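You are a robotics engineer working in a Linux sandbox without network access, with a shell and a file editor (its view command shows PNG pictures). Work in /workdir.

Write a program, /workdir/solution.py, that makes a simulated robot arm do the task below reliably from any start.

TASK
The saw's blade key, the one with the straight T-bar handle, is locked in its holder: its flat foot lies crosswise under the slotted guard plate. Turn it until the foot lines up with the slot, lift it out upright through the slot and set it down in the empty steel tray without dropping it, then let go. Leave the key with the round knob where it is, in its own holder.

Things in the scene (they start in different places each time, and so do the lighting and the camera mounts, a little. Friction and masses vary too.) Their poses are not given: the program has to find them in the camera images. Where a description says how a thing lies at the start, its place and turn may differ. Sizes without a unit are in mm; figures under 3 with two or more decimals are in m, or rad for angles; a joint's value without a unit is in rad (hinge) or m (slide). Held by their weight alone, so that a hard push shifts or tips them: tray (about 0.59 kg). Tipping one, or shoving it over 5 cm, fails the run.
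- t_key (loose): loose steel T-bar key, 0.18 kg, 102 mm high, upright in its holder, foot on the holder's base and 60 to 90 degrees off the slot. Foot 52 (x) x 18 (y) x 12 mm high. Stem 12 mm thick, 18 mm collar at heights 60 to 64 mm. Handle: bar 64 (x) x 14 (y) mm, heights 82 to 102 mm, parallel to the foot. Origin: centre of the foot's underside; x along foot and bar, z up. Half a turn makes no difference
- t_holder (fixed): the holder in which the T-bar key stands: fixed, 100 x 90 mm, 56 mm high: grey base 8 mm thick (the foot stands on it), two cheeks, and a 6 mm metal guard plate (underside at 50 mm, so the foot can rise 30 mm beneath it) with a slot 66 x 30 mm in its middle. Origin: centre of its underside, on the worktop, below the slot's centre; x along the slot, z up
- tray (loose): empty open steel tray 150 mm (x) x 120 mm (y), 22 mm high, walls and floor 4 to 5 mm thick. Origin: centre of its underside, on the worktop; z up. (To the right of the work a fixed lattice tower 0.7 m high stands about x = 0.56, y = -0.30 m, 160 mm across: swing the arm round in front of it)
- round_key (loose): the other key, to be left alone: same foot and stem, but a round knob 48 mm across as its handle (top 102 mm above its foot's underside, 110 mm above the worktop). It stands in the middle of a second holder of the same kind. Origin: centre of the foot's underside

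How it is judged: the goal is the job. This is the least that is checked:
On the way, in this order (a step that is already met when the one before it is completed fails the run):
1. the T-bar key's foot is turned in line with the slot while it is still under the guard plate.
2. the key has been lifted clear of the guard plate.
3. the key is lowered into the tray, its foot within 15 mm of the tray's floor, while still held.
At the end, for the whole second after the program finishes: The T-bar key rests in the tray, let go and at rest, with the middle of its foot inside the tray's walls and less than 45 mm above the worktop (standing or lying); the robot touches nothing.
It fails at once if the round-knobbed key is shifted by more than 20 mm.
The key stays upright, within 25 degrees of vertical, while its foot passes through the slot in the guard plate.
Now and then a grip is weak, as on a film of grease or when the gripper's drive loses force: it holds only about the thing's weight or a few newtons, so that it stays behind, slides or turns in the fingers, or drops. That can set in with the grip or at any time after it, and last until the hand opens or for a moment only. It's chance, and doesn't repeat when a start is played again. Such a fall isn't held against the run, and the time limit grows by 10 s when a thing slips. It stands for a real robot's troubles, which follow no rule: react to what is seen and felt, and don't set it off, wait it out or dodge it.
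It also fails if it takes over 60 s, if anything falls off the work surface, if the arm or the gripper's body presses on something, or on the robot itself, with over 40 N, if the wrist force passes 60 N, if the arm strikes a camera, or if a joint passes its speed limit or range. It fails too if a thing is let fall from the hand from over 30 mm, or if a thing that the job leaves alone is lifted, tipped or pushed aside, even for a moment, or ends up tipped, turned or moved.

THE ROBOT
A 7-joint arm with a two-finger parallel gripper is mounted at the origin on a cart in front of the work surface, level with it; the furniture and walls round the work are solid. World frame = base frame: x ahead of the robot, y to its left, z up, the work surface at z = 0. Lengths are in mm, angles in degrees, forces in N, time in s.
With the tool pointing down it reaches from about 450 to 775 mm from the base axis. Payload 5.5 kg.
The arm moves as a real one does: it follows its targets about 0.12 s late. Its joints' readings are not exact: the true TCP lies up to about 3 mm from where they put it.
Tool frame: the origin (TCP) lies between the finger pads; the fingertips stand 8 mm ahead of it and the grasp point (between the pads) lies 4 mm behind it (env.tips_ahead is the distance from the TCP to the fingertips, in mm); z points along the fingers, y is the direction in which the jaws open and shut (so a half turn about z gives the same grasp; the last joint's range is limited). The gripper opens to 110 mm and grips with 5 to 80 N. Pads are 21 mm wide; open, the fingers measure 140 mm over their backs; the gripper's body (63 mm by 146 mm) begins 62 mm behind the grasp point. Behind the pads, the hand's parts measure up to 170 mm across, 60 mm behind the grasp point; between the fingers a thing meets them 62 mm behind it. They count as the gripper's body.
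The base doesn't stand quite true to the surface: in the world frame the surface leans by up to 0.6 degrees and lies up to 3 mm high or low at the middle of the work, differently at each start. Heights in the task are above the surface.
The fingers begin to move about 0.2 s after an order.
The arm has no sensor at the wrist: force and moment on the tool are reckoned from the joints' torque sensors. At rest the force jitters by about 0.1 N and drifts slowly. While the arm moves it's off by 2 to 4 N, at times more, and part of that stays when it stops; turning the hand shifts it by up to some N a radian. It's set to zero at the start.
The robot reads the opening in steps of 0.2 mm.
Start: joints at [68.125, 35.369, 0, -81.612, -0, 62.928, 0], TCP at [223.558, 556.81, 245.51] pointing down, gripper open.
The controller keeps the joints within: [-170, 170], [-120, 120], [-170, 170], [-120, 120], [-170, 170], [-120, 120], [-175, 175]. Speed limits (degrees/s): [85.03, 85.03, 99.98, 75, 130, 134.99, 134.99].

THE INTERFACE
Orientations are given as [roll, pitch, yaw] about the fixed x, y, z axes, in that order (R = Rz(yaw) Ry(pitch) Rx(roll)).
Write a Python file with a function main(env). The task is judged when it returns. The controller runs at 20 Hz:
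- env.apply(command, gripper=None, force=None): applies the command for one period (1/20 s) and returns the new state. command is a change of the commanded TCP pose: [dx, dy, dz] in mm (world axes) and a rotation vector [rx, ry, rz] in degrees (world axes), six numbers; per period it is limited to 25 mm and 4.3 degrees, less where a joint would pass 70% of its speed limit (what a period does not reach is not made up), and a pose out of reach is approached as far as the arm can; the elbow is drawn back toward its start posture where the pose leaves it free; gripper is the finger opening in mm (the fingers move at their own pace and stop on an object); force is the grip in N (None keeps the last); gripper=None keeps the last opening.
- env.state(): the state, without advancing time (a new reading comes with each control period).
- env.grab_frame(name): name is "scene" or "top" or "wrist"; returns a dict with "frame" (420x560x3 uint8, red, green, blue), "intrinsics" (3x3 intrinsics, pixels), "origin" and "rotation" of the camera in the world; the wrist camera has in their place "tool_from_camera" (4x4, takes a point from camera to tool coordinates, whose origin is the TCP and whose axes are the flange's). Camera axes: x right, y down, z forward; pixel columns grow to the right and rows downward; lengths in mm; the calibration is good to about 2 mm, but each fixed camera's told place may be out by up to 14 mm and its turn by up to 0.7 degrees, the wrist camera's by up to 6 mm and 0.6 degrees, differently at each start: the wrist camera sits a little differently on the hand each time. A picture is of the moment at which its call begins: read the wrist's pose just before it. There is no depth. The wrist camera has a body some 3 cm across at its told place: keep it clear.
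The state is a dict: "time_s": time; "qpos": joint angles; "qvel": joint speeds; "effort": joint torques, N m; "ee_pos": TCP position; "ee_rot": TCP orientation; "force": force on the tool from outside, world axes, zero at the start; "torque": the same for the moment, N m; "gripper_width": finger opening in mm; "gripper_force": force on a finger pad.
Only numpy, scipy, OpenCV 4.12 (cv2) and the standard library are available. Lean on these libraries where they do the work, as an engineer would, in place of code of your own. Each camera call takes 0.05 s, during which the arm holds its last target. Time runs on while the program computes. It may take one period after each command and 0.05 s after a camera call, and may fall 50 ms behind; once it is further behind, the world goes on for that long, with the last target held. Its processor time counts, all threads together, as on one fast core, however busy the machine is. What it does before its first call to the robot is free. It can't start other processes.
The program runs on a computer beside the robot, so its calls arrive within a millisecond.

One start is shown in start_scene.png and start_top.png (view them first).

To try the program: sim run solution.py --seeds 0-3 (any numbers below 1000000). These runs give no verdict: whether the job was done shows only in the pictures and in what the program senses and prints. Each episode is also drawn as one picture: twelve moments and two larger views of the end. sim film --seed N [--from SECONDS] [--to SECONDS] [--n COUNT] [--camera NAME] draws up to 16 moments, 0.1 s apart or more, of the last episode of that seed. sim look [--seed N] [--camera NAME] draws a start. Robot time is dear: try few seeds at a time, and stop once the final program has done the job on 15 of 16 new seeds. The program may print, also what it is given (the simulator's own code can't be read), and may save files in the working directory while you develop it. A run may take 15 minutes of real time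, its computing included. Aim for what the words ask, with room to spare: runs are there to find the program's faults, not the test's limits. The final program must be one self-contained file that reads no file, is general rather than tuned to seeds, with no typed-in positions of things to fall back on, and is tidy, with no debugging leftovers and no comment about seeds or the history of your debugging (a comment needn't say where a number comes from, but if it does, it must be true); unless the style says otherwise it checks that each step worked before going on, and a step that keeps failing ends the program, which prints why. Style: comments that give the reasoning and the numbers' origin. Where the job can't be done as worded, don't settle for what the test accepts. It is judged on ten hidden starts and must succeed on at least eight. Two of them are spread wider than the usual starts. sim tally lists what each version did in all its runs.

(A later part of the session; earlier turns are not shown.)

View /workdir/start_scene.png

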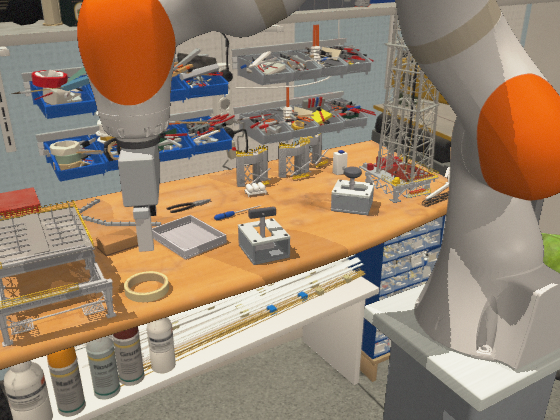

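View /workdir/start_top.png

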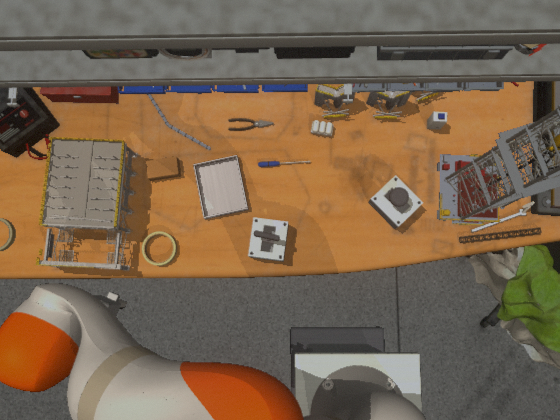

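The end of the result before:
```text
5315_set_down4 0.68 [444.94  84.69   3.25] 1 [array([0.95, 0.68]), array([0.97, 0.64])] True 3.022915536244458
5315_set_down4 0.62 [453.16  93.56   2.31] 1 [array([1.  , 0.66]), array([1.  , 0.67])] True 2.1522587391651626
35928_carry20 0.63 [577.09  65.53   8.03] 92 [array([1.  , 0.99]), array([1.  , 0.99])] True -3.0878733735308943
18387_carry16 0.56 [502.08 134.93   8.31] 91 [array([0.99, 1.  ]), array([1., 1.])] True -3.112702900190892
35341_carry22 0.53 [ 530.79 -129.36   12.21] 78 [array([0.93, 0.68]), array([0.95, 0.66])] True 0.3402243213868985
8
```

```bash
cd /workdir; sed -n 1,520p solution.py
```

```bash
cd /workdir; sed -n '521,$p' solution.py
```

```text
"""Unlock the saw's T-bar key, lift it out through the slot and set it down in the tray.

The top camera finds the two holders and the tray to a few centimetres.  Two wrist
pictures of the guard plate's screws then fix both the holder's pose and the wrist
camera's mounting error, and the key's outline is fitted in the same pictures.  While
the key is held, the jaw opening and the wrist camera watch for slips; a key that has
slipped or fallen is looked for again and gripped anew wherever it lies.

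Lengths are in mm, angles in degrees, forces in N.  Poses are 4x4 matrices.
"""
import itertools

import cv2
import numpy as np
from scipy.interpolate import PchipInterpolator
from scipy.optimize import least_squares
from scipy.spatial.transform import Rotation, Slerp

cv2.setNumThreads(1)        # processor time of all threads counts, so more gain nothing

# ---- Sizes from the task's description ----
PERIOD = 0.05
BASE_TOP, PLATE_TOP = 8.0, 56.0
PLATE_HALF, SLOT_HALF = np.array([50.0, 45.0]), np.array([33.0, 15.0])
TRAY_HALF, TRAY_RIM, TRAY_FLOOR = np.array([75.0, 60.0]), 22.0, 4.5
BAR_HEIGHT, BAR_WIDTH, STEM_WIDTH = 92.0, 14.0, 12.0      # BAR_HEIGHT: its axis above the foot
KNOB_TOP, KNOB_RADIUS = 110.0, 24.0
TIPS_AHEAD = 8.0
TOWER_SIDE = -220.0         # y of the tower's near side: centre -300, 160 across

# ---- Sizes measured with the robot's own sensors ----
# Screw heads on the guard plate, in the holder's frame: from a fit of four wrist pictures.
SCREWS = np.array([[x, y, PLATE_TOP] for x in (-42.0, 42.0) for y in (-37.0, 37.0)])
# The shelf over the bench ends in a rail; its lower front edge, triangulated from the
# two fixed cameras, is level with the arm's wrist when the key is lifted.
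RAIL_X, RAIL_Z = 673.0, 460.0
# Shoulder and wrist: these, with links of 420 and 400 mm, reproduce the TCP from the joint angles.
SHOULDER, WRIST_BEHIND_TCP = np.array([0.0, 0.0, 360.0]), 275.0
MIN_REACH = 420.0           # shoulder to wrist; the elbow's 120 degree stop comes at 410
WRIST_ROOM = 100.0          # the wrist touches the rail from 80 mm; 20 mm are to spare

# ---- Choices ----
GRIP = 18.0                 # ten times the key's weight, yet it slides before the wrist bears 60 N
TOUCH_SPEED = 9.0           # mm/s; the arm is stiff: a touch at 12 mm/s was seen to reach 30 N
MAX_TWIST = 150.0           # last joint, of 175
CLEARANCE = 25.0            # under a carried key: it can sink about 20 mm and still be held
SLIP = 4.0                  # a key that has sunk this far in the fingers is slipping
BAR_EDGE, STEEL_EDGE = 0.35, 0.25   # steps in log brightness that count as a full edge
BENCH_MIDDLE, BENCH_HALF = np.array([500.0, 150.0, 0.0]), 450       # the square that is searched
GOES = 4                    # more would not fit into the time allowed
UP = np.array([0.0, 0.0, 1.0])


class Failure(Exception):
    """The job cannot go on."""


class Retry(Exception):
    """This go at the key went wrong: let go, look for the key and grip it anew."""


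# ======================================================================== geometry

def rpy(angles):
    return Rotation.from_euler("xyz", angles, degrees=True).as_matrix()


def rotvec(vector):
    return cv2.Rodrigues(np.radians(np.asarray(vector, float)))[0]


def pose(position=(0, 0, 0), rotation=np.eye(3)):
    matrix = np.eye(4)
    matrix[:3, :3], matrix[:3, 3] = rotation, position
    return matrix


def level(position, yaw):
    """Pose of a thing that stands upright."""
    return pose(position, rotvec([0, 0, yaw]))


def pointing_down(position, yaw):
    return pose(position, rpy([180, 0, yaw]))


def place(frame, points):
    return np.asarray(points) @ frame[:3, :3].T + frame[:3, 3]


def local(frame, points):
    return (np.asarray(points) - frame[:3, 3]) @ frame[:3, :3]


def shifted(frame, offset):
    return pose(frame[:3, 3] + offset, frame[:3, :3])


def at_height(frame, z):
    return shifted(frame, UP * (z - frame[2, 3]))


def turned(frame, vector, pivot):
    """The frame, turned by a world rotation vector about a world point."""
    rotation = rotvec(vector)
    return pose(pivot - rotation @ pivot, rotation) @ frame


def wrap(angle, period=360.0):
    return (angle + period / 2) % period - period / 2


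def heading(vector):
    return np.degrees(np.arctan2(vector[1], vector[0]))


def yaw_of(frame):
    return heading(frame[:3, 0])


def tilt_of(frame):
    return np.degrees(np.arccos(np.clip(frame[2, 2], -1, 1)))


def difference(first, second):
    """Distance and angle between two poses."""
    turn = Rotation.from_matrix(first[:3, :3].T @ second[:3, :3])
    return np.linalg.norm(first[:3, 3] - second[:3, 3]), np.degrees(turn.magnitude())


def swing(source, target):
    """The shortest rotation vector that takes one direction into another."""
    return Rotation.align_vectors([target], [source])[0].as_rotvec(degrees=True)


def box(xs, ys, zs):
    return np.array(list(itertools.product(xs, ys, zs)), float)


def key_parts():
    """Corner points of the key's convex parts: bar, stem, collar, foot.

    In the pictures the bar has an oval section and chamfered ends.
    """
    turn = np.linspace(0, 2 * np.pi, 16, endpoint=False)
    cos, sin, one = np.cos(turn), np.sin(turn), np.ones(16)
    bar = np.vstack([np.c_[x * one, 7 * k * cos, BAR_HEIGHT + 10 * k * sin]
                     for x, k in ((-32, 0.75), (-29.5, 1), (29.5, 1), (32, 0.75))])

    def cylinder(radius, *heights):
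        return np.vstack([np.c_[radius * cos, radius * sin, z * one] for z in heights])

    return [bar, cylinder(6, 12, 82), cylinder(9, 60, 64), box((-26, 26), (-9, 9), (0, 12))]


KEY_PARTS = key_parts()
KEY_POINTS = np.vstack(KEY_PARTS)
BAR_CENTRE = UP * BAR_HEIGHT
KEY_MIDDLE = UP * 56                # centre of mass, from the parts' volumes
STEM_AXIS = np.outer(np.arange(14, 82, 3), UP)


def lowest(key):
    return place(key, KEY_POINTS)[:, 2].min()


def upright(key):
    """Whether the key is nearer to standing than to lying."""
    return tilt_of(key) < 50


def righting(key):
    """Rotation vector towards standing or, for a lying key, towards lying flat.

    A lying key is rolled by 40 degrees at most, or the hand's body would meet the bench.
    That takes one that has landed on the ends of its bar and foot past its point of balance.
    """
    if upright(key):
        return swing(key[:3, 2], UP)
    to_flat = swing(key[:3, 1] * np.copysign(1, key[2, 1]), UP)
    return to_flat * 40 / max(np.linalg.norm(to_flat), 40)


def gaps(points, solids):
    """About how far each point is outside the nearest solid, a box (frame, centre, half sizes)."""
    return np.min([(np.abs(local(frame, points) - centre) - half).max(axis=1)
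                   for frame, centre, half in solids], axis=0)


def can_rest(key, solids):
    """Whether the key touches the solids on all sides of its centre of mass, and cuts through none."""
    stem = gaps(place(key, STEM_AXIS), solids) - STEM_WIDTH / 2
    gap = np.r_[gaps(place(key, KEY_POINTS), solids), stem]
    if stem.min() < -5 or abs(gap.min()) > 9:       # heights are known to about 5 mm
        return False
    contacts = place(key, np.vstack([KEY_POINTS, STEM_AXIS]))[gap < max(gap.min(), 0) + 4]
    footing = cv2.convexHull(contacts[:, :2].astype(np.float32))
    return cv2.pointPolygonTest(footing, place(key, KEY_MIDDLE)[:2].tolist(), True) > -5


def finger_boxes(opening):
    """The two fingers in the tool frame: 21 wide, 15 thick, from the tips to the body."""
    return [box((-10.5, 10.5), (side * opening / 2, side * (opening / 2 + 15)), (TIPS_AHEAD, -66))
            for side in (-1, 1)]


# ======================================================================== vision

class Picture:
    """An image with its camera's pose; a wrist picture also knows where the hand was."""

    def __init__(self, frame, camera, tool=None, opening=None):
        self.image, self.intrinsics = frame["frame"], frame["intrinsics"]
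        self.camera, self.tool, self.opening = camera, tool, opening
        # On a log scale an edge is as strong in shadow as in light; the offset tames the noise.
        self.log = cv2.GaussianBlur(np.log(self.image.astype(np.float32) + 15), (0, 0), 0.7)
        # The bar is dark and grey.  Colour counts as light, or a sunlit bar would look like
        # wood in shadow.
        red, green, blue = cv2.split(self.log)
        most, least = np.maximum(np.maximum(red, green), blue), np.minimum(np.minimum(red, green), blue)
        self.light = most + 0.4 * (most - least)
        self.blue = blue                    # high on the white guard plates, low on the orange wood
        self.steel = blue - red             # high on grey things, in light and shadow alike

    def project(self, points):
        rays = local(self.camera, points) @ self.intrinsics.T
        return rays[..., :2] / rays[..., 2:]

    def plan(self, layer, centre, half, step):
        """A layer as seen from straight above, on the level square round the centre."""
        offsets = np.arange(-(half // step), half // step + 1) * step
        x, y = np.meshgrid(offsets, offsets)
        points = centre + np.dstack([x, y, 0 * x])
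        return sample(layer, self.project(points)), points

    def shows(self, pixels):
        """Which pixels lie in the image and clear of the hand."""
        height, width = self.light.shape
        # The gripper's body hides the image's last rows, from about this point of its front.
        last_row = min(height, self.project(place(self.tool, [-24, 0, -66]))[1]) - 6
        seen = (pixels > 4).all(axis=1) & (pixels < (width - 4, last_row)).all(axis=1)
        for finger in finger_boxes(self.opening):
            seen &= ~inside(self.project(place(self.tool, finger)), pixels, 4)
        return seen


def sample(layer, pixels):
    return cv2.remap(layer, pixels.astype(np.float32), None, cv2.INTER_LINEAR,
                     borderMode=cv2.BORDER_REPLICATE)


def hull_of(corners):
    """Indices of the convex hull of some pixels, its edges, their lengths and outward normals."""
    ring = cv2.convexHull(corners.astype(np.float32), returnPoints=False).ravel()
    edges = corners[np.roll(ring, -1)] - corners[ring]
    lengths = np.linalg.norm(edges, axis=1) + 1e-9
    return ring, lengths, np.c_[edges[:, 1], -edges[:, 0]] / lengths[:, None]


def inside(corners, pixels, margin):
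    ring, _, normals = hull_of(corners)
    return (pixels @ normals.T - (corners[ring] * normals).sum(axis=1)).max(axis=1) < margin


def find_pattern(picture, layer, paint, centre, half, step, turns, count=1):
    """The best matches of a level pattern at the centre's height, as (score, point, yaw).

    paint(u, v) gives the pattern and the area it covers, from the distances to its two
    axes.  The score is the normalised correlation, so the lighting does not matter.
    """
    image, points = picture.plan(layer, centre, half, step)
    image -= image.mean()
    offsets = np.arange(-(115 // step), 115 // step + 1) * step     # holds the largest pattern
    x, y = np.meshgrid(offsets, offsets)
    scores = []
    for yaw in np.radians(turns):
        pattern, area = paint(np.abs(x * np.cos(yaw) + y * np.sin(yaw)),
                              np.abs(y * np.cos(yaw) - x * np.sin(yaw)))
        weight = area / area.sum()
        pattern = (pattern - pattern[area].mean()) / pattern[area].std()
        mean, square, product = (
            cv2.filter2D(source, -1, kernel.astype(np.float32), borderType=cv2.BORDER_REPLICATE)
            for source, kernel in ((image, weight), (image ** 2, weight), (image, weight * pattern)))
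        scores.append(product / np.sqrt(np.maximum(square - mean ** 2, 0.05 ** 2)))     # noise floor
    best, which = np.max(scores, axis=0), np.argmax(scores, axis=0)
    matches = []
    for _ in range(count):
        row, column = np.unravel_index(best.argmax(), best.shape)
        matches.append((best[row, column], points[row, column], turns[which[row, column]]))
        cv2.circle(best, (int(column), int(row)), int(90 / step), -1, -1)       # a holder's width
    return matches


def find_holders(picture, centre, half, step, turns):
    def paint(u, v):
        """A bright plate with a dark slot, key and screws, on darker wood."""
        plate = (u < PLATE_HALF[0]) & (v < PLATE_HALF[1])
        dark = ((u < SLOT_HALF[0]) & (v < SLOT_HALF[1])) | (np.hypot(u, v) < 22)
        dark |= np.hypot(u - SCREWS[-1, 0], v - SCREWS[-1, 1]) < 4
        return 1.0 * (plate & ~dark), (u < PLATE_HALF[0] + 10) & (v < PLATE_HALF[1] + 10)

    matches = find_pattern(picture, picture.blue, paint, centre + UP * PLATE_TOP, half, step, turns, 2)
    # In top pictures holders scored 0.75 to 0.9, and nothing else over 0.5.
    return [level(point - UP * PLATE_TOP, yaw) for score, point, yaw in matches if score > 0.52]


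def find_tray(picture, centre, half, step, turns):
    def paint(u, v):
        """A grey rectangle on orange wood."""
        return (1.0 * ((u < TRAY_HALF[0]) & (v < TRAY_HALF[1])),
                (u < TRAY_HALF[0] + 12) & (v < TRAY_HALF[1] + 12))

    (score, point, yaw), = find_pattern(picture, picture.steel, paint, centre + UP * TRAY_RIM,
                                        half, step, turns)
    # In top pictures the tray scored about 0.9, and nothing else over 0.67.
    return level(point - UP * TRAY_RIM, yaw) if score > 0.68 else None


def knob_likeness(picture, holder):
    """How far a disc of the knob's size above this holder is one even, dark patch."""
    centre = holder[:3, 3] + UP * (KNOB_TOP - 4)
    image, _ = picture.plan(picture.light, centre, 30, 2.0)
    disc = cv2.getStructuringElement(cv2.MORPH_ELLIPSE, (19, 19))       # 38 mm across
    return -cv2.dilate(image, disc)[11:-11, 11:-11].min()


def survey(picture):
    """Rough poses of the T-bar key's holder, the other holder and the tray."""
    region = BENCH_MIDDLE, BENCH_HALF, 4.0, np.arange(0, 180, 7.5)
    holders, tray = find_holders(picture, *region), find_tray(picture, *region)
    if len(holders) < 2 or tray is None:
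        raise Failure("the top camera does not show both holders and the tray")
    holders.sort(key=lambda holder: knob_likeness(picture, holder))
    return holders[0], holders[1], tray


def find_screws(picture, rough):
    """The holder as this wrist picture shows it, and {screw number: pixel} of those in view."""
    step = 0.6
    image, points = picture.plan(picture.light, rough[:3, 3] + UP * PLATE_TOP, 100, step)
    # A head is 8 mm across: closing with a 10 mm disc paints it over, but not the 14 mm bar.
    disc = cv2.getStructuringElement(cv2.MORPH_ELLIPSE, (17, 17))
    darkness = cv2.morphologyEx(image, cv2.MORPH_BLACKHAT, disc)
    _, labels, stats, _ = cv2.connectedComponentsWithStats((darkness > 0.25).astype(np.uint8))
    spots = []
    for label, (left, top, width, height, area) in enumerate(stats):
        if abs(width * step - 7.5) < 2.5 and abs(height * step - 7.5) < 2.5 and area > 0.6 * width * height:
            window = np.s_[top:top + height, left:left + width]
            weight = np.minimum(darkness[window] - 0.25, 0.25) * (labels[window] == label)
            spots.append(np.tensordot(weight, points[window], 2) / weight.sum())
    # Try every spot as every screw, at yaws near the rough one; the bar may hide one or two.
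    best = (0, rough, {})
    for spot, screw, turn in itertools.product(spots, SCREWS, np.arange(-12, 13, 2.0)):
        rotation = rotvec([0, 0, yaw_of(rough) + turn])
        holder = pose(spot - rotation @ screw, rotation)
        gaps = np.linalg.norm(place(holder, SCREWS)[:, None] - spots, axis=2)
        score = np.clip(1 - (gaps.min(axis=1) / 6) ** 2, 0, 1).sum()
        if score > max(best[0], 1.5) and np.linalg.norm(holder[:3, 3] - rough[:3, 3]) < 50:
            best = (score, holder, {number: picture.project(spots[row.argmin()])
                                    for number, row in enumerate(gaps) if row.min() < 6})
    return best[1:]


def calibrate(pictures, sightings, rough, told_mount):
    """The holder's pose and the wrist camera's true mounting, from the screws' pixels.

    A mounting error turns with the hand and the holder does not, so pictures at two
    yaws tell them apart.  Also returns the median pixel error.
    """
    def unpack(x):
        holder = pose(rough[:3, 3] + x[:3], rotvec(x[3:6]) @ rough[:3, :3])
        return holder, told_mount @ pose(x[6:9], rotvec(x[9:12]))

    def pixel_errors(x):
        holder, mount = unpack(x)
        errors = []
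        for picture, screws in zip(pictures, sightings):
            picture.camera = picture.tool @ mount
            pixels = picture.project(place(holder, SCREWS))
            errors += [pixels[number] - pixel for number, pixel in screws.items()]
        return np.ravel(errors)

    # Expected sizes of the unknowns: the task's bounds on the surface and the mounting,
    # taken as about two standard deviations; the holder's place and yaw are left free.
    spread = np.array([100, 100, 3, 0.3, 0.3, 100, 3, 3, 3, 0.3, 0.3, 0.3])
    fit = least_squares(lambda x: np.r_[pixel_errors(x) / 0.3, x / spread], np.zeros(12))
    fit = least_squares(lambda x: np.r_[pixel_errors(x) / 0.3, x / spread], fit.x,
                        loss="soft_l1", f_scale=2)
    return *unpack(fit.x), np.median(np.abs(pixel_errors(fit.x)))


def outline(picture, key, holder, part_count):
    """Visible points of the key's outline: world points, pixels, normals, part numbers."""
    corners = [place(key, part) for part in KEY_PARTS[:part_count]]
    flat = [picture.project(part) for part in corners]
    rows = []
    for number, (solid, image) in enumerate(zip(corners, flat)):
        ring, lengths, normals = hull_of(image)
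        ends = np.cumsum(lengths)
        along = np.arange(1.5, ends[-1], 3.0)           # a point every 3 pixels
        edge = np.searchsorted(ends, along)
        share = ((ends[edge] - along) / lengths[edge])[:, None]
        points = share * solid[ring[edge]] + (1 - share) * solid[np.roll(ring, -1)[edge]]
        pixels = picture.project(points)
        keep = np.ones(len(points), bool)
        for other in range(part_count):
            if number not in (0, other):                # the dark bar shows against steel too
                keep &= ~inside(flat[other], pixels, 1.5)
        rows.append(np.c_[points, pixels, normals[edge], np.full(len(points), number)][keep])
    rows = np.vstack(rows)
    # What lies below the guard plate's top may be hidden by the plate.
    points, eye = local(holder, rows[:, :3]), local(holder, picture.camera[:3, 3])
    crossing = np.abs(points + (eye - points) * (PLATE_TOP - points[:, 2:]) / (eye[2] - points[:, 2:]))
    hidden = (points[:, 2] < PLATE_TOP - 3) & (crossing[:, :2] < PLATE_HALF + 2).all(axis=1) \
        & (crossing[:, :2] > SLOT_HALF - 2).any(axis=1)
    rows = rows[picture.shows(rows[:, 3:5]) & ~hidden]
    return rows[:, :3], rows[:, 3:5], rows[:, 5:7], rows[:, 7]


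def find_edges(picture, pixels, normals, parts, reach):
    """Offset along each normal to the likeliest edge, and its strength from 0 to 1."""
    steps = np.arange(-reach - 1, reach + 1.25, 0.5)
    lines = pixels[:, None] + steps[:, None] * normals[:, None]
    light, colour = sample(picture.light, lines), sample(picture.log, lines)
    # The bar is darker than whatever lies behind it; steel may be lighter or darker.
    contrast = np.where((parts == 0)[:, None], light[:, 4:] - light[:, :-4],
                        np.abs(colour[:, 4:] - colour[:, :-4]).max(axis=2))
    steps = steps[2:-2]
    contrast = np.clip(contrast, 0, None)
    best = (contrast * (1 - 0.5 * (steps / reach) ** 2)).argmax(axis=1)
    peak = contrast * (np.abs(steps - steps[best][:, None]) <= 1) + 1e-6
    peak = np.clip(peak - 0.6 * peak.max(axis=1, keepdims=True), 0, None)
    strength = np.clip(contrast[np.arange(len(best)), best] / np.where(parts == 0, BAR_EDGE, STEEL_EDGE), 0, 1)
    return peak @ steps / peak.sum(axis=1), strength


def fit_key(pictures, key, holder, spread, part_count=4, reaches=(7, 5, 3, 2, 2)):
    """Pull the key's outline onto the edges in the pictures (reweighted Gauss-Newton).

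    spread says how far the key may be expected to shift along and turn about its own
    axes, at the bar's centre.
    """
    total, stiffness = np.zeros(6), 1 / np.square(np.asarray(spread, float))
    for reach in reaches:
        lhs, rhs = np.diag(stiffness), -stiffness * total
        for picture in pictures:
            points, pixels, normals, parts = outline(picture, key, holder, part_count)
            if not len(points):
                continue
            offsets, strength = find_edges(picture, pixels, normals, parts, reach)
            pull = np.column_stack([((picture.project(points + axis) - pixels) * normals).sum(axis=1)
                                    for axis in key[:3, :3].T])
            slope = np.c_[pull, np.radians(np.cross(local(key, points) - BAR_CENTRE, pull))]
            weight = strength ** 2 / (1 + (offsets / (0.4 * reach)) ** 2)
            lhs += slope.T @ (slope * weight[:, None])
            rhs += slope.T @ (offsets * weight)
        change = np.linalg.solve(lhs, rhs)
        total += change
        key = key @ pose(BAR_CENTRE + change[:3], rotvec(change[3:])) @ pose(-BAR_CENTRE)
    return key


def support(picture, key, holder, part_count=4, reach=1.5):
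    """Share of the bar's outline, and of the steel parts', that lies on an edge."""
    _, pixels, normals, parts = outline(picture, key, holder, part_count)
    if not len(pixels):
        return np.zeros(2)
    steel = (parts > 0).astype(int)
    found = np.bincount(steel, find_edges(picture, pixels, normals, parts, reach)[1], 2)
    return found / np.maximum(np.bincount(steel, minlength=2), 30)  # a few points prove nothing


def bar_support(pictures, key, holder):
    """The bar's support in the two best pictures: slots and shadows pass for it in one only."""
    return sorted(support(picture, key, holder, 1)[0] for picture in pictures)[-2:][0]


def bar_likeness(image, yaw):
    """For each cell of a plan view in 2.5 mm cells, how well a dark bar at this yaw fits, up to 1."""
    # With the bar turned to lie along the rows, box filters do: it is 26 by 6 to 10 cells.
    turn = cv2.getRotationMatrix2D((len(image) // 2,) * 2, yaw, 1)
    image = cv2.warpAffine(image, turn, image.shape, borderMode=cv2.BORDER_REPLICATE)
    edges = 0
    for axis, distance, length, slack, share in ((0, 4, (23, 1), (3, 1), 0.35), (1, 13, (1, 5), (1, 3), 0.15)):
        rise = (np.roll(image, -1, axis) - np.roll(image, 1, axis)) / BAR_EDGE
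        for side in (-1, 1):
            edge = cv2.blur(cv2.dilate(np.clip(side * rise, 0, 1), np.ones(slack)), length)
            edges = edges + share * np.roll(edge, -side * distance, axis)
    # Busy clutter has edges everywhere, but is not darker than its surroundings.
    flank = cv2.blur(image, (23, 3))
    darker = (np.roll(flank, 6, 0) + np.roll(flank, -6, 0)) / 2 - cv2.blur(image, (23, 5))
    return cv2.warpAffine(edges * np.clip(darker / BAR_EDGE, 0, 1), turn, image.shape,
                          flags=cv2.WARP_INVERSE_MAP | cv2.INTER_LINEAR)


def bar_candidates(pictures, centre, half, heights, spacing):
    """Upright keys, likeliest first, where the pictures show a dark bar at the same place."""
    yaws, peaks = np.arange(0, 180, 12.0), []
    for height in heights:
        plans = [picture.plan(picture.light, np.array([*centre[:2], height]), half, 2.5)
                 for picture in pictures]
        points = plans[0][1]
        scores = [np.mean([bar_likeness(image, yaw) for image, _ in plans], axis=0) for yaw in yaws]
        best, which = np.max(scores, axis=0), np.argmax(scores, axis=0)
        for picture in pictures[-2:]:       # the black finger pads would pass for bars
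            best *= picture.shows(picture.project(points.reshape(-1, 3))).reshape(best.shape)
        for cell in zip(*np.nonzero((best == cv2.dilate(best, np.ones((5, 5)))) & (best > 0.4))):
            peaks.append((best[cell], points[cell], yaws[which[cell]]))
    taken = []
    for _, point, yaw in sorted(peaks, key=lambda peak: -peak[0]):
        if all(np.linalg.norm(point - other) > spacing for other in taken):
            taken.append(point)
            yield level(point - BAR_CENTRE, yaw)


def find_standing_key(pictures, holder):
    """The T-bar key standing in this holder, or None."""
    height = holder[2, 3] + BASE_TOP + BAR_HEIGHT
    guesses = (key for key in bar_candidates(pictures, holder[:3, 3], 100, [height], 8) if in_holder(key, holder))
    fits = [fit_key(pictures, key, holder, (10, 10, 0.5, 0.01, 0.01, 10), part_count=1)
```

```text
            for key in itertools.islice(guesses, 4)]
    scored = [(bar_support(pictures, key, holder), key) for key in fits]
    score, key = max(scored, key=lambda pair: pair[0], default=(0, None))
    return key if score > 0.62 else None


def end_on_candidates(pictures, centre, bench):
    """Keys with the bar vertical, likeliest first, where a spot is dark at all its heights."""
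    plans = [picture.plan(picture.light, np.array([*centre[:2], bench + height]), 60, 2.0)
             for picture in pictures for height in (15, 35, 55)]
    image, points = np.max([plan for plan, _ in plans], axis=0), plans[1][1]
    darker = cv2.blur(image, (17, 17)) - cv2.blur(image, (5, 5))
    cells = zip(*np.nonzero((darker == cv2.dilate(darker, np.ones((9, 9)))) & (darker > 0.15)))
    for cell in sorted(cells, key=lambda cell: -darker[cell]):
        yield pose(points[cell], rotvec([0, 90, 0])) @ pose(-BAR_CENTRE)


def find_loose_key(pictures, holder, solids, centre, is_new):
    """The T-bar key in any attitude with its bar near the centre, or None.

    is_new(point) says whether something dark has turned up there since the start.  The bar
    is fitted first, which leaves the key's roll about the bar.  The steel parts' edges are
    faint in the steel tray, so it also counts whether the key could rest at that roll.
    """
    bench = holder[2, 3]

    def possible(key):
        """At a new dark spot, and not inside the holder, whose slot and cheeks are dark too."""
        bar = place(key, BAR_CENTRE)
        return is_new(bar) and (np.abs(local(holder, bar)) > (*(PLATE_HALF + 4), PLATE_TOP)).any()

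    def merit(key, reach):
        shares = np.mean([support(picture, key, holder, reach=reach) for picture in pictures], axis=0)
        return shares.sum() + 0.4 * can_rest(key, solids)

    heights = bench + np.arange(8, PLATE_TOP + BAR_HEIGHT + 8, 14)
    bars = [*itertools.islice(filter(possible, bar_candidates(pictures, centre, 110, heights, 20)), 5),
            *itertools.islice(filter(possible, end_on_candidates(pictures, centre, bench)), 2)]
    best, best_merit = None, 1.25
    for bar in bars:
        bar = fit_key(pictures, bar, holder, (10, 10, 10, 30, 15, 15), part_count=1)
        if bar_support(pictures, bar, holder) < 0.5 or not possible(bar):
            continue
        rolls = [turned(bar, bar[:3, 0] * roll, place(bar, BAR_CENTRE)) for roll in range(0, 360, 5)]
        rolls = [key for key in rolls if -10 < lowest(key) - bench < PLATE_TOP + 10 and tilt_of(key) < 130]
        for key in sorted(rolls, key=lambda key: -merit(key, 2.5))[:3]:
            key = fit_key(pictures, key, holder, (3, 3, 3, 3, 5, 5), reaches=(3, 2, 2))
            if bar_support(pictures, key, holder) > 0.6 and merit(key, 1.5) > best_merit:
                best, best_merit = key, merit(key, 1.5)
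        if best_merit > 1.8:        # of 2.4: good enough to spare the time for the rest
            break
    return best


def in_holder(key, holder):
    """Whether the key stands, or leans, with its foot under the guard plate."""
    bar = local(holder, place(key, BAR_CENTRE))
    return bool((np.abs(bar[:2]) < PLATE_HALF - 4).all() and tilt_of(key) < 35
                and bar[2] < PLATE_TOP + BAR_HEIGHT - 15)


# ======================================================================== the arm

def twist(tool):
    """About the last joint's angle at this pose: zero with the camera facing outward."""
    return wrap(heading(tool[:3, 3]) + 180 - yaw_of(tool))


def leaned(tool, pivot):
    """The pose, leaned about a point of the tool frame just enough for the wrist to clear
    the rail and the tower and to stay in reach.  Over most of the bench that is not at all.
    """
    for _ in range(3):
        centre, wrist = place(tool, [pivot, -UP * WRIST_BEHIND_TCP])
        # Under the rail the wrist may go further, along the 45 degree tangent to its room.
        x_limit = max(RAIL_X - WRIST_ROOM, RAIL_X + RAIL_Z - np.sqrt(2) * WRIST_ROOM - wrist[2])
        shift = np.array([min(x_limit - wrist[0], 0), max(TOWER_SIDE + WRIST_ROOM - wrist[1], 0), 0.0])
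        reach = np.linalg.norm(wrist - SHOULDER)
        shift[:2] += wrist[:2] / reach * max(MIN_REACH - reach, 0)
        if not shift.any():
            break
        tool = turned(tool, np.degrees(np.cross(UP, shift) / (wrist[2] - centre[2])), centre)
    return tool


class Arm:
    """Smooth moves of the tool, and wrist pictures."""

    def __init__(self, env):
        self.env = env
        self.state = env.state()
        self.target = self.tool
        self.mount = None       # the wrist camera's pose on the hand
        self.held = None        # width of what the jaws should be holding

    @property
    def tool(self):
        return pose(self.state["ee_pos"], rpy(self.state["ee_rot"]))

    def step(self, target, **gripper):
        turn = Rotation.from_matrix(target[:3, :3] @ self.target[:3, :3].T).as_rotvec(degrees=True)
        self.state = self.env.apply([*(target[:3, 3] - self.target[:3, 3]), *turn], **gripper)
        self.target = target
        if self.held and self.state["gripper_width"] < self.held - 4:
            self.held = None
            raise Retry("the key slid out of the fingers")

    def settle(self):
        """Wait until the arm, which follows 0.12 s late, has come to rest."""
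        for _ in range(20):
            before = self.tool
            self.step(self.target)
            distance, angle = difference(before, self.tool)
            if distance < 0.1 and angle < 0.05:
                break

    def order_jaws(self, opening):
        self.held = None
        self.step(self.target, gripper=opening, force=GRIP)

    def jaws(self, opening):
        """Move the fingers and wait until they stand; they start 0.2 s after the order."""
        self.order_jaws(opening)
        widths = []
        while len(widths) < 7 or (np.ptp(widths[-3:]) > 0.3 and len(widths) < 50):
            self.step(self.target)
            widths.append(self.state["gripper_width"])
        return widths[-1]

    def path(self, goals, speed, pivot):
        """One pose a period through the goals, starting and ending gently.

        The pivot, a point of the tool frame, follows the path.  The hand turns the way
        round that keeps the last joint within its range.
        """
        frames = [self.target] + [leaned(goal, pivot) for goal in goals]
        points = np.array([place(frame, pivot) for frame in frames])
        yaws = np.array([heading(frame[:3, 3]) + 180 - twist(frame) for frame in frames])
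        tilts = Rotation.from_matrix([rotvec([0, 0, -yaw]) @ frame[:3, :3]
                                      for frame, yaw in zip(frames, yaws)])
        # Peak rates that keep the joints under the 70% at which commands are cut short.
        spans = np.max([np.linalg.norm(np.diff(points, axis=0), axis=1) / speed,
                        np.abs(np.diff(yaws)) / 80,
                        np.degrees((tilts[1:] * tilts[:-1].inv()).magnitude()) / 35,
                        np.full(len(goals), 0.15)], axis=0)
        knots = np.r_[0, np.cumsum(spans)]
        ramp = 6                                        # periods to speed up and to slow down
        rates = np.convolve(np.ones(int(np.ceil(knots[-1] / PERIOD))), np.hanning(ramp + 2)[1:-1])
        times = np.minimum(np.cumsum(rates) / rates.sum(), 1) * knots[-1]
        course = PchipInterpolator(knots, np.c_[points, yaws])(times)
        for (*point, yaw), tilt in zip(course, Slerp(knots, tilts)(times).as_matrix()):
            rotation = rotvec([0, 0, yaw]) @ tilt
            yield leaned(pose(point - rotation @ pivot, rotation), pivot)

    def move(self, *goals, speed=240.0, pivot=np.zeros(3), stop_force=None):
        """Go through the goals.  With stop_force, stop where the vertical force has changed
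        by that much, and return True.
        """
        for _ in range(3):
            forces = [self.state["force"][2]]
            for target in itertools.chain(self.path(goals, speed, pivot), [None] * 3):
                self.step(self.target if target is None else target)
                forces.append(self.state["force"][2])
                # A touch builds up force at once; the reading's own error drifts slowly.
                if stop_force and abs(forces[-1] - np.median(forces[-12:])) > stop_force:
                    self.step(self.tool)
                    self.settle()
                    return True
            self.settle()
            distance, angle = difference(self.target, self.tool)
            if distance < 2 and angle < 1:
                return False
            # The controller cut some commands short: carry on from where the arm is.
            self.target, goals = self.tool, goals[-1:]
        raise Failure(f"the arm does not reach {np.round(goals[-1][:3, 3])}")

    def look_from_top(self):
        frame = self.env.grab_frame("top")
        return Picture(frame, pose(frame["origin"], rpy(frame["rotation"])))

    def look(self):
        self.state = self.env.state()
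        frame = self.env.grab_frame("wrist")
        if self.mount is None:
            self.mount = np.array(frame["tool_from_camera"])
        return Picture(frame, self.tool @ self.mount, self.tool, self.state["gripper_width"])


# ======================================================================== the job

def in_tray(key, tray):
    foot = local(tray, place(key, UP * 6))
    return bool((np.abs(foot[:2]) < TRAY_HALF - 5).all() and foot[2] < 45)


def hand_points(opening):
    """Points on the fingers, the gripper's body and the camera, in the tool frame."""
    fingers = box((-10.5, 0, 10.5), np.outer((-1, 1), opening / 2 + np.array([0, 7.5, 15])).ravel(),
                  np.linspace(TIPS_AHEAD, -62, 8))
    body = box((-32, 0, 32), np.linspace(-85, 85, 9), (-64, -100))
    return np.vstack([fingers, body, box((-92, -62), (-20, 20), (-114,))])


class Job:
    def __init__(self, env):
        self.arm = Arm(env)
        self.start_pose, self.start_picture = self.arm.tool, self.arm.look_from_top()
        self.holder, self.other_holder, self.tray = survey(self.start_picture)
        self.top_error = None       # true place less the place that the top camera gives
        self.in_hand = None         # the held key's pose in the tool frame
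        self.bar_end = None         # where the bar's end was seen just after gripping

    def say(self, message):
        print(f"{self.arm.state['time_s']:5.1f} s  {message}")

    def run(self):
        key = self.measure()
        if key is None:
            self.say("no T-bar key seen in this holder: trying the other")
            self.holder, self.other_holder = self.other_holder, self.holder
            key = self.measure()
        if key is None:
            raise Failure("the wrist camera finds the T-bar key in neither holder")
        for _ in range(GOES):
            try:
                self.pick(key)
                if in_holder(key, self.holder):
                    self.unlock()
                    self.lift_out()
                else:
                    self.lift_loose()
                key = self.check_key(self.set_down(self.carry()))
                if in_tray(key, self.tray):
                    self.say("done: the key rests in the tray")
                    return
                self.say("the key did not stay in the tray")
            except Retry as reason:
                # A key that fell into the tray has not been set down: it too is picked up.
                self.say(reason)
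                self.let_go()
                key = self.search()
        raise Failure(f"{GOES} goes at the key went wrong")

    # ---- where to put the hand

    def yaw_cost(self, position, yaw, turn=0.0):
        """How awkward a hand yaw is at a place, with a further turn to come there."""
        first = twist(pointing_down(position, yaw))
        overrun = max(abs(first), abs(first - turn)) - MAX_TWIST
        # The camera's body juts out 92 mm along the tool's -x.
        camera_y = position[1] - 92 * np.sin(np.radians(yaw + np.linspace(0, turn, 5))).max()
        return (abs(first - twist(self.arm.target)) + 100 * max(overrun, 0)
                + 5 * max(TOWER_SIDE + 30 - camera_y, 0))

    def grip_yaw(self, position, yaw, turn=0.0):
        """The better of the two hand yaws that give the same grip."""
        return min((yaw, yaw + 180), key=lambda option: self.yaw_cost(position, option, turn))

    def solids(self):
        """What stands on the bench, as boxes: the holders, the round key and the tray's walls."""
        boxes = [(holder, UP * 0, (*PLATE_HALF, PLATE_TOP)) for holder in (self.holder, self.other_holder)]
        # The other holder is known from the top camera only, so its knob gets 10 mm more.
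        boxes.append((self.other_holder, UP * 0, (KNOB_RADIUS + 10, KNOB_RADIUS + 10, KNOB_TOP)))
        for side in (-1, 1):
            boxes.append((self.tray, (side * (TRAY_HALF[0] - 2.5), 0, 0), (2.5, TRAY_HALF[1], TRAY_RIM)))
            boxes.append((self.tray, (0, side * (TRAY_HALF[1] - 2.5), 0), (TRAY_HALF[0], 2.5, TRAY_RIM)))
        return boxes

    def floors(self):
        """The tray's floor and the bench, as boxes."""
        return [(self.tray, UP * 0, (*TRAY_HALF, TRAY_FLOOR)),
                (level(self.holder[:3, 3], 0), -UP * 50, (1000, 1000, 50))]

    def room(self, grip, opening):
        """The hand's least distance from the solids and the tower, at a grip and on the way there."""
        points = np.vstack([place(grip, hand_points(opening) - UP * back) for back in (0, 20, 40)])
        return min(gaps(points, self.solids()).min(), points[:, 1].min() - TOWER_SIDE)

    def loose_grip(self, key, opening):
        """The tool pose for a key that is out of its holder: on the bar if it stands, on the
        stem if it lies.
        """
        to_rest = righting(key)
        rest = rotvec(to_rest) @ key[:3, :3]
        # The hand takes up half of a marked tilt now, and the other half on setting down.
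        lean = rotvec(-to_rest / 2 * (np.linalg.norm(to_rest) > 15))
        if upright(key):
            along, heights, depth, rolls = rest[:, 0], [BAR_HEIGHT], 6, [0]
        else:   # the bare stem nearest the key's middle, with the tips just past its axis
            along, heights, depth, rolls = rest[:, 2], [44, 34, 26], 3 - TIPS_AHEAD, [0, -15, 15]
        options = []
        for height, roll, pitch in itertools.product(heights, rolls, (0, -20, 20)):
            spot = place(key, UP * height)
            yaw = self.grip_yaw(spot, heading(along))
            rotation = lean @ rotvec(along * roll) @ rpy([180, pitch, yaw])
            grip = pose(spot + rotation[:, 2] * depth, rotation)
            room = self.room(grip, opening)
            merit = min(room, 5) - 0.05 * (abs(roll) + abs(pitch) + heights[0] - height)
            options.append((merit, room, grip))
        _, room, grip = max(options, key=lambda option: option[0])
        if room < 0:
            raise Failure("the key has fallen so that the hand cannot get at it")
        return grip

    # ---- looking

    def look_from(self, point, height, yaw, speed=240.0):
        """A wrist picture from above a point, or from as near as the furniture allows."""
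        above = [min(point[0], RAIL_X - WRIST_ROOM), max(point[1], TOWER_SIDE + WRIST_ROOM), height]
        self.arm.move(pointing_down(above, yaw), speed=speed)
        return self.arm.look()

    def measure(self):
        """Measure the holder, the camera's mounting and the key from above the holder.
        Returns the key's pose, or None if the T-bar key is not seen there.
        """
        arm, rough = self.arm, self.holder
        yaw = self.grip_yaw(rough[:3, 3], yaw_of(rough))
        pictures = [self.look_from(rough[:3, 3], 170, yaw, speed=330)]
        holder, screws = find_screws(pictures[0], rough)
        sightings = [screws]

        # The second picture is taken at the gripping yaw, unless that is too near the first
        # to show the mounting error; more are taken only if those two leave doubt.
        turn = np.copysign(45, twist(arm.target))
        key = find_standing_key(pictures, holder)
        if key is not None and abs(wrap(yaw_of(key) - yaw, 180)) > 35:
            turn = self.grip_yaw(key[:3, 3], yaw_of(key), wrap(yaw_of(holder) - yaw_of(key), 180)) - yaw
        for height in (145, 170, 155):
            yaw += turn
            pictures.append(self.look_from(holder[:3, 3], height, yaw))
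            turn = np.copysign(70, twist(arm.target) if len(pictures) == 2 else turn)
            holder, screws = find_screws(pictures[-1], holder)
            sightings.append(screws)
            if sum(map(len, sightings)) < 5:            # so from two pictures at least
                continue
            holder, mount, error = calibrate(pictures, sightings, holder, arm.mount)
            key = find_standing_key(pictures, holder)
            if error < 0.5 and key is not None:
                break
        else:
            return None
        self.holder, arm.mount = holder, mount
        # The top camera's error is much the same all over the bench.
        self.top_error = holder[:3, 3] - rough[:3, 3]
        self.tray = shifted(self.tray, self.top_error)
        self.other_holder = shifted(self.other_holder, self.top_error)
        self.say(f"holder at {np.round(holder[:3, 3])}, key "
                 f"{wrap(yaw_of(key) - yaw_of(holder), 180):.0f} degrees off the slot")
        return key

    def update_tray(self, picture):
        """Take the tray's pose from a wrist picture, if the hand is above it."""
        if np.linalg.norm((picture.tool - self.tray)[:2, 3]) < 100:
            tray = find_tray(picture, self.tray[:3, 3], 130, 2.5, yaw_of(self.tray) + np.arange(-9, 10, 3))
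            if tray is not None and difference(tray, self.tray)[0] < 30:
                self.tray = tray

    def look_twice(self, point, yaw):
        """Two wrist pictures from above a point, 70 mm apart to give depth."""
        y = max(point[1], TOWER_SIDE + WRIST_ROOM + 35)
        side = np.copysign(35, self.arm.target[1, 3] - y)
        pictures = [self.look_from((point[0], y + offset), 185, yaw, speed=330) for offset in (side, -side)]
        self.update_tray(pictures[-1])
        return pictures

    def search(self):
        """Find the key again after it has left the hand."""
        arm = self.arm
        arm.order_jaws(110)         # out of the camera's way
        if np.linalg.norm((arm.tool - self.holder)[:2, 3]) < 60:
            key = find_standing_key(self.look_twice(self.holder[:3, 3], yaw_of(arm.target)), self.holder)
            if key is not None:
                self.say("the key stands in its holder")
                return key

        # With the arm back at its start, shadow and all, the top picture differs from the
        # first only by the key: where it has grown darker lies the bar.
        arm.move(self.start_pose, speed=330)
        top = arm.look_from_top()
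        darker = cv2.blur(self.start_picture.light - top.light, (3, 3))
        near_darker = cv2.dilate(darker, np.ones((9, 9)))       # within about 10 mm

        def is_new(point):
            return sample(near_darker, top.project([[point - self.top_error]]))[0, 0] > 0.25

        image, points = top.plan(darker, BENCH_MIDDLE + UP * 30, BENCH_HALF, 3.0)
        image = cv2.GaussianBlur(image, (0, 0), 2.5) * (points[..., 0] > 350)      # not the arm
        for _ in range(3):
            _, change, _, cell = cv2.minMaxLoc(image)
            if change < 0.1:
                break
            cv2.circle(image, cell, 20, 0, -1)
            centre = points[cell[::-1]] + self.top_error
            pictures = self.look_twice(centre, heading(centre) + 180)
            key = find_standing_key(pictures, self.holder)
            if key is None:
                key = find_loose_key(pictures, self.holder, self.solids() + self.floors(), centre, is_new)
            if key is not None:
                self.say(f"key found at {np.round(key[:3, 3])}, {tilt_of(key):.0f} degrees from upright")
                return key
        raise Failure("the key is nowhere to be seen")

    def check_key(self, expected):
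        """The key's pose after it was let go."""
        picture = self.arm.look()
        self.update_tray(picture)
        key = fit_key([picture], expected, self.holder, (3, 3, 3, 1, 1, 1))
        return key if support(picture, key, self.holder)[0] > 0.6 else self.search()

    def see_bar_end(self):
        """Where the dark bar ends in the wrist picture, as the depth by which the key would
        have sunk in the fingers; None if that cannot be told.
        """
        picture = self.arm.look()
        depths = np.arange(-10, 30, 0.5)
        ends = place(self.in_hand, box((-32, 32), (-2, 0, 2), [BAR_HEIGHT - 7.5]))
        end = ends[ends[:, 0] < 0]              # the camera sits on the tool's -x side
        points = place(picture.tool, end + depths[:, None, None] * UP)
        light = sample(picture.light, picture.project(points)).mean(axis=1)
        last_dark = np.flatnonzero(light < light.min() + 0.25)[-1]
        return depths[last_dark] if last_dark < len(depths) - 4 else None

    def sinking(self):
        """How far a key held by its bar has sunk in the fingers since it was gripped."""
        now = None if self.bar_end is None else self.see_bar_end()
        return 0.0 if now is None else max(now - self.bar_end, 0.0)

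    def slipping(self):
        """Whether the key is seen to have sunk, or the pads are felt to have lost their force."""
        return self.sinking() > SLIP or self.arm.state["gripper_force"] < 0.6 * GRIP

    # ---- handling

    def held_key(self):
        return self.arm.target @ self.in_hand

    def move_key(self, *keys, **options):
        """Move the held key through these poses, its foot following the path."""
        from_key = np.linalg.inv(self.in_hand)
        return self.arm.move(*(key @ from_key for key in keys), pivot=self.in_hand[:3, 3], **options)

    def pick(self, key):
        """Grip the key and work out how it sits in the hand."""
        arm = self.arm
        by_bar = upright(key)
        thickness, opening = (BAR_WIDTH, 44) if by_bar else (STEM_WIDTH, 30)
        if in_holder(key, self.holder):
            bar = place(key, BAR_CENTRE)
            yaw = self.grip_yaw(bar, yaw_of(key), wrap(yaw_of(self.holder) - yaw_of(key), 180))
            grip = pointing_down(bar - UP * 6, yaw)     # the pads cover the bar's whole height
        else:
            grip = self.loose_grip(key, opening)
        ahead = grip[:3, 2]
        above = shifted(grip, -38 * ahead)
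        arm.order_jaws(opening)
        # Travel and turn with the fingertips higher than the keys.
        arm.move(at_height(above, max(above[2, 3], self.holder[2, 3] + KNOB_TOP + 22)), above)
        if arm.move(grip if by_bar else shifted(grip, -9 * ahead), speed=50, stop_force=10):
            raise Retry("the fingers met something on the way to the key")
        # A lying stem is only 8 mm above what it lies on, so the fingertips feel for that.
        if not by_bar and arm.move(shifted(grip, 8 * ahead), speed=TOUCH_SPEED, stop_force=4):
            arm.move(shifted(arm.target, UP * 1.5))
        width = arm.jaws(0)
        if not thickness - 2 < width < thickness + 9:   # a bar caught askew is up to 22 wide
            raise Retry(f"the fingers closed to {width:.1f} mm, which is not the key")
        arm.held = thickness

        # The pads centre the key between them, and square its bar or its stem to them.
        seen = np.linalg.inv(arm.tool) @ key
        spot = place(seen, BAR_CENTRE) if by_bar else place(seen, UP * local(seen, np.zeros(3))[2])
        axis = seen[:3, 1 if by_bar else 2]
        squared = axis * ((0, 1, 0) if by_bar else (1, 0, 1))
        self.in_hand = shifted(turned(seen, swing(axis, squared), spot), spot * (0, -1, 0))
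        self.bar_end = self.see_bar_end() if by_bar else None
        self.say(f"gripped, {width:.1f} mm wide")

    def unlock(self):
        """Raise the foot off the base, bring it under the slot's middle and turn it in line."""
        key = self.held_key()
        middle = place(self.holder, UP * (BASE_TOP + 10))       # of the 30 mm that it can rise
        aligned = yaw_of(key) + wrap(yaw_of(self.holder) - yaw_of(key), 180)
        if self.move_key(at_height(key, middle[2]), level(middle, yaw_of(key)), level(middle, aligned),
                         speed=60, stop_force=12):
            self.put_back("the key jammed while it was turned")
        if self.slipping():
            self.put_back("the grip is weak: the key is not following the hand")
        self.say("turned in line with the slot")

    def lift_out(self):
        clear = level(place(self.holder, UP * (PLATE_TOP + CLEARANCE)), yaw_of(self.held_key()))
        if self.move_key(clear, speed=60, stop_force=10):
            self.put_back("the foot caught under the guard plate")
        if self.slipping():
            self.put_back("the grip is too weak to carry the key")
        self.say("lifted out")

    def put_back(self, reason):
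        """Stand the key on the holder's base again, where it can be let go without a fall."""
        key = self.held_key()
        self.lower(level(key[:3, 3], yaw_of(key)), self.holder[2, 3] + BASE_TOP, 4)
        raise Retry(reason)

    def lift_loose(self):
        if self.move_key(shifted(self.held_key(), UP * CLEARANCE), speed=50, stop_force=10):
            raise Retry("the key is caught on something")

    def carry(self):
        """Bring the key above the tray.  Returns its pose for setting down, height aside."""
        start = self.held_key()
        middle = place(start, UP * 51)       # of its length
        key = turned(start, righting(start), middle)
        spot = self.tray[:3, 3].copy()
        # Stay off the tower, as far as the tray's size leaves a choice.
        spot[1] += np.clip(TOWER_SIDE + WRIST_ROOM + 15 - spot[1], 0, 20 if upright(key) else 8)
        # A standing key fits the tray at any yaw; a lying one goes lengthwise.
        turns = np.arange(-180, 180, 15) if upright(key) else \
            yaw_of(self.tray) - heading(key[:3, 2]) + np.array([0, 180])
        hand_yaw = yaw_of(key @ np.linalg.inv(self.in_hand))
        turn = min(turns, key=lambda angle: self.yaw_cost(spot, hand_yaw + angle))
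        key = shifted(turned(key, UP * turn, middle), spot - middle)

        # Stay as low as the way allows: over the round key only if the way passes near it.
        way = np.linspace(middle, spot, 50) - self.other_holder[:3, 3]
        near = np.linalg.norm(way[:, :2], axis=1).min() < KNOB_RADIUS + (50 if upright(key) else 90)
        height = self.holder[2, 3] + (KNOB_TOP if near else PLATE_TOP) + CLEARANCE
        height = max(height, lowest(start))
        self.move_key(shifted(start, UP * (height - lowest(start))),
                      shifted(key, UP * (height - lowest(key))), speed=200)
        return key

    def lower(self, key, surface, doubt):
        """Lower the held key, in this attitude, until it is felt to touch a surface whose height
        is known to within the doubt.  Returns whether it was felt.
        """
        key = shifted(key, UP * (surface - lowest(key)))
        slow_from = shifted(key, UP * (doubt + self.sinking()))
        if lowest(slow_from) < lowest(self.held_key()) and self.move_key(slow_from, speed=70, stop_force=10):
            return True
        return self.move_key(shifted(key, -UP * doubt), speed=TOUCH_SPEED, stop_force=4)

    def set_down(self, key):
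        """Lower the key onto the tray's floor and let go.  Returns where it should be."""
        floor = self.tray[2, 3] + TRAY_FLOOR
        # The bench may lean 0.6 degrees from the holder to here, and the TCP be 3 mm out.
        doubt = 5 + 0.0105 * np.linalg.norm((self.tray - self.holder)[:2, 3])
        if self.lower(key, floor, doubt):
            self.say(f"touched down {lowest(self.held_key()) - floor:+.1f} mm from where expected")
        else:
            # Past any height the floor can have: the key is down, and slides in a weak grip.
            self.say("no touch felt down to below the floor's height")
        if key[2, 3] - lowest(key) > 14:
            raise Retry("the key is on edge, its foot not yet flat on the floor: letting it tip over")
        self.let_go()
        self.arm.jaws(110)          # out of the camera's way
        return shifted(key, UP * (floor - lowest(key)))

    def let_go(self):
        """Open the fingers and draw them back until their tips are above the keys' height."""
        arm = self.arm
        width, arm.held = arm.state["gripper_width"], None
        if 2 < width < 26:          # neither shut on nothing nor open already
            # If the jaws' line slopes, opening drives the lower finger down, and by a lying key
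            # into the floor: rise a little, and open by no more than that makes room for.
            slope = abs(arm.target[2, 1])
            if slope > 0.03:
                arm.move(shifted(arm.target, UP * 2))
            arm.jaws(width + min(18, 3 / max(slope, 0.03)))
        back = shifted(arm.target, -45 * arm.target[:3, 2])
        arm.move(back, at_height(back, max(back[2, 3], self.holder[2, 3] + KNOB_TOP + 35)), speed=150)


def main(env):
    try:
        Job(env).run()
    except Failure as reason:
        print("stopped:", reason)
```

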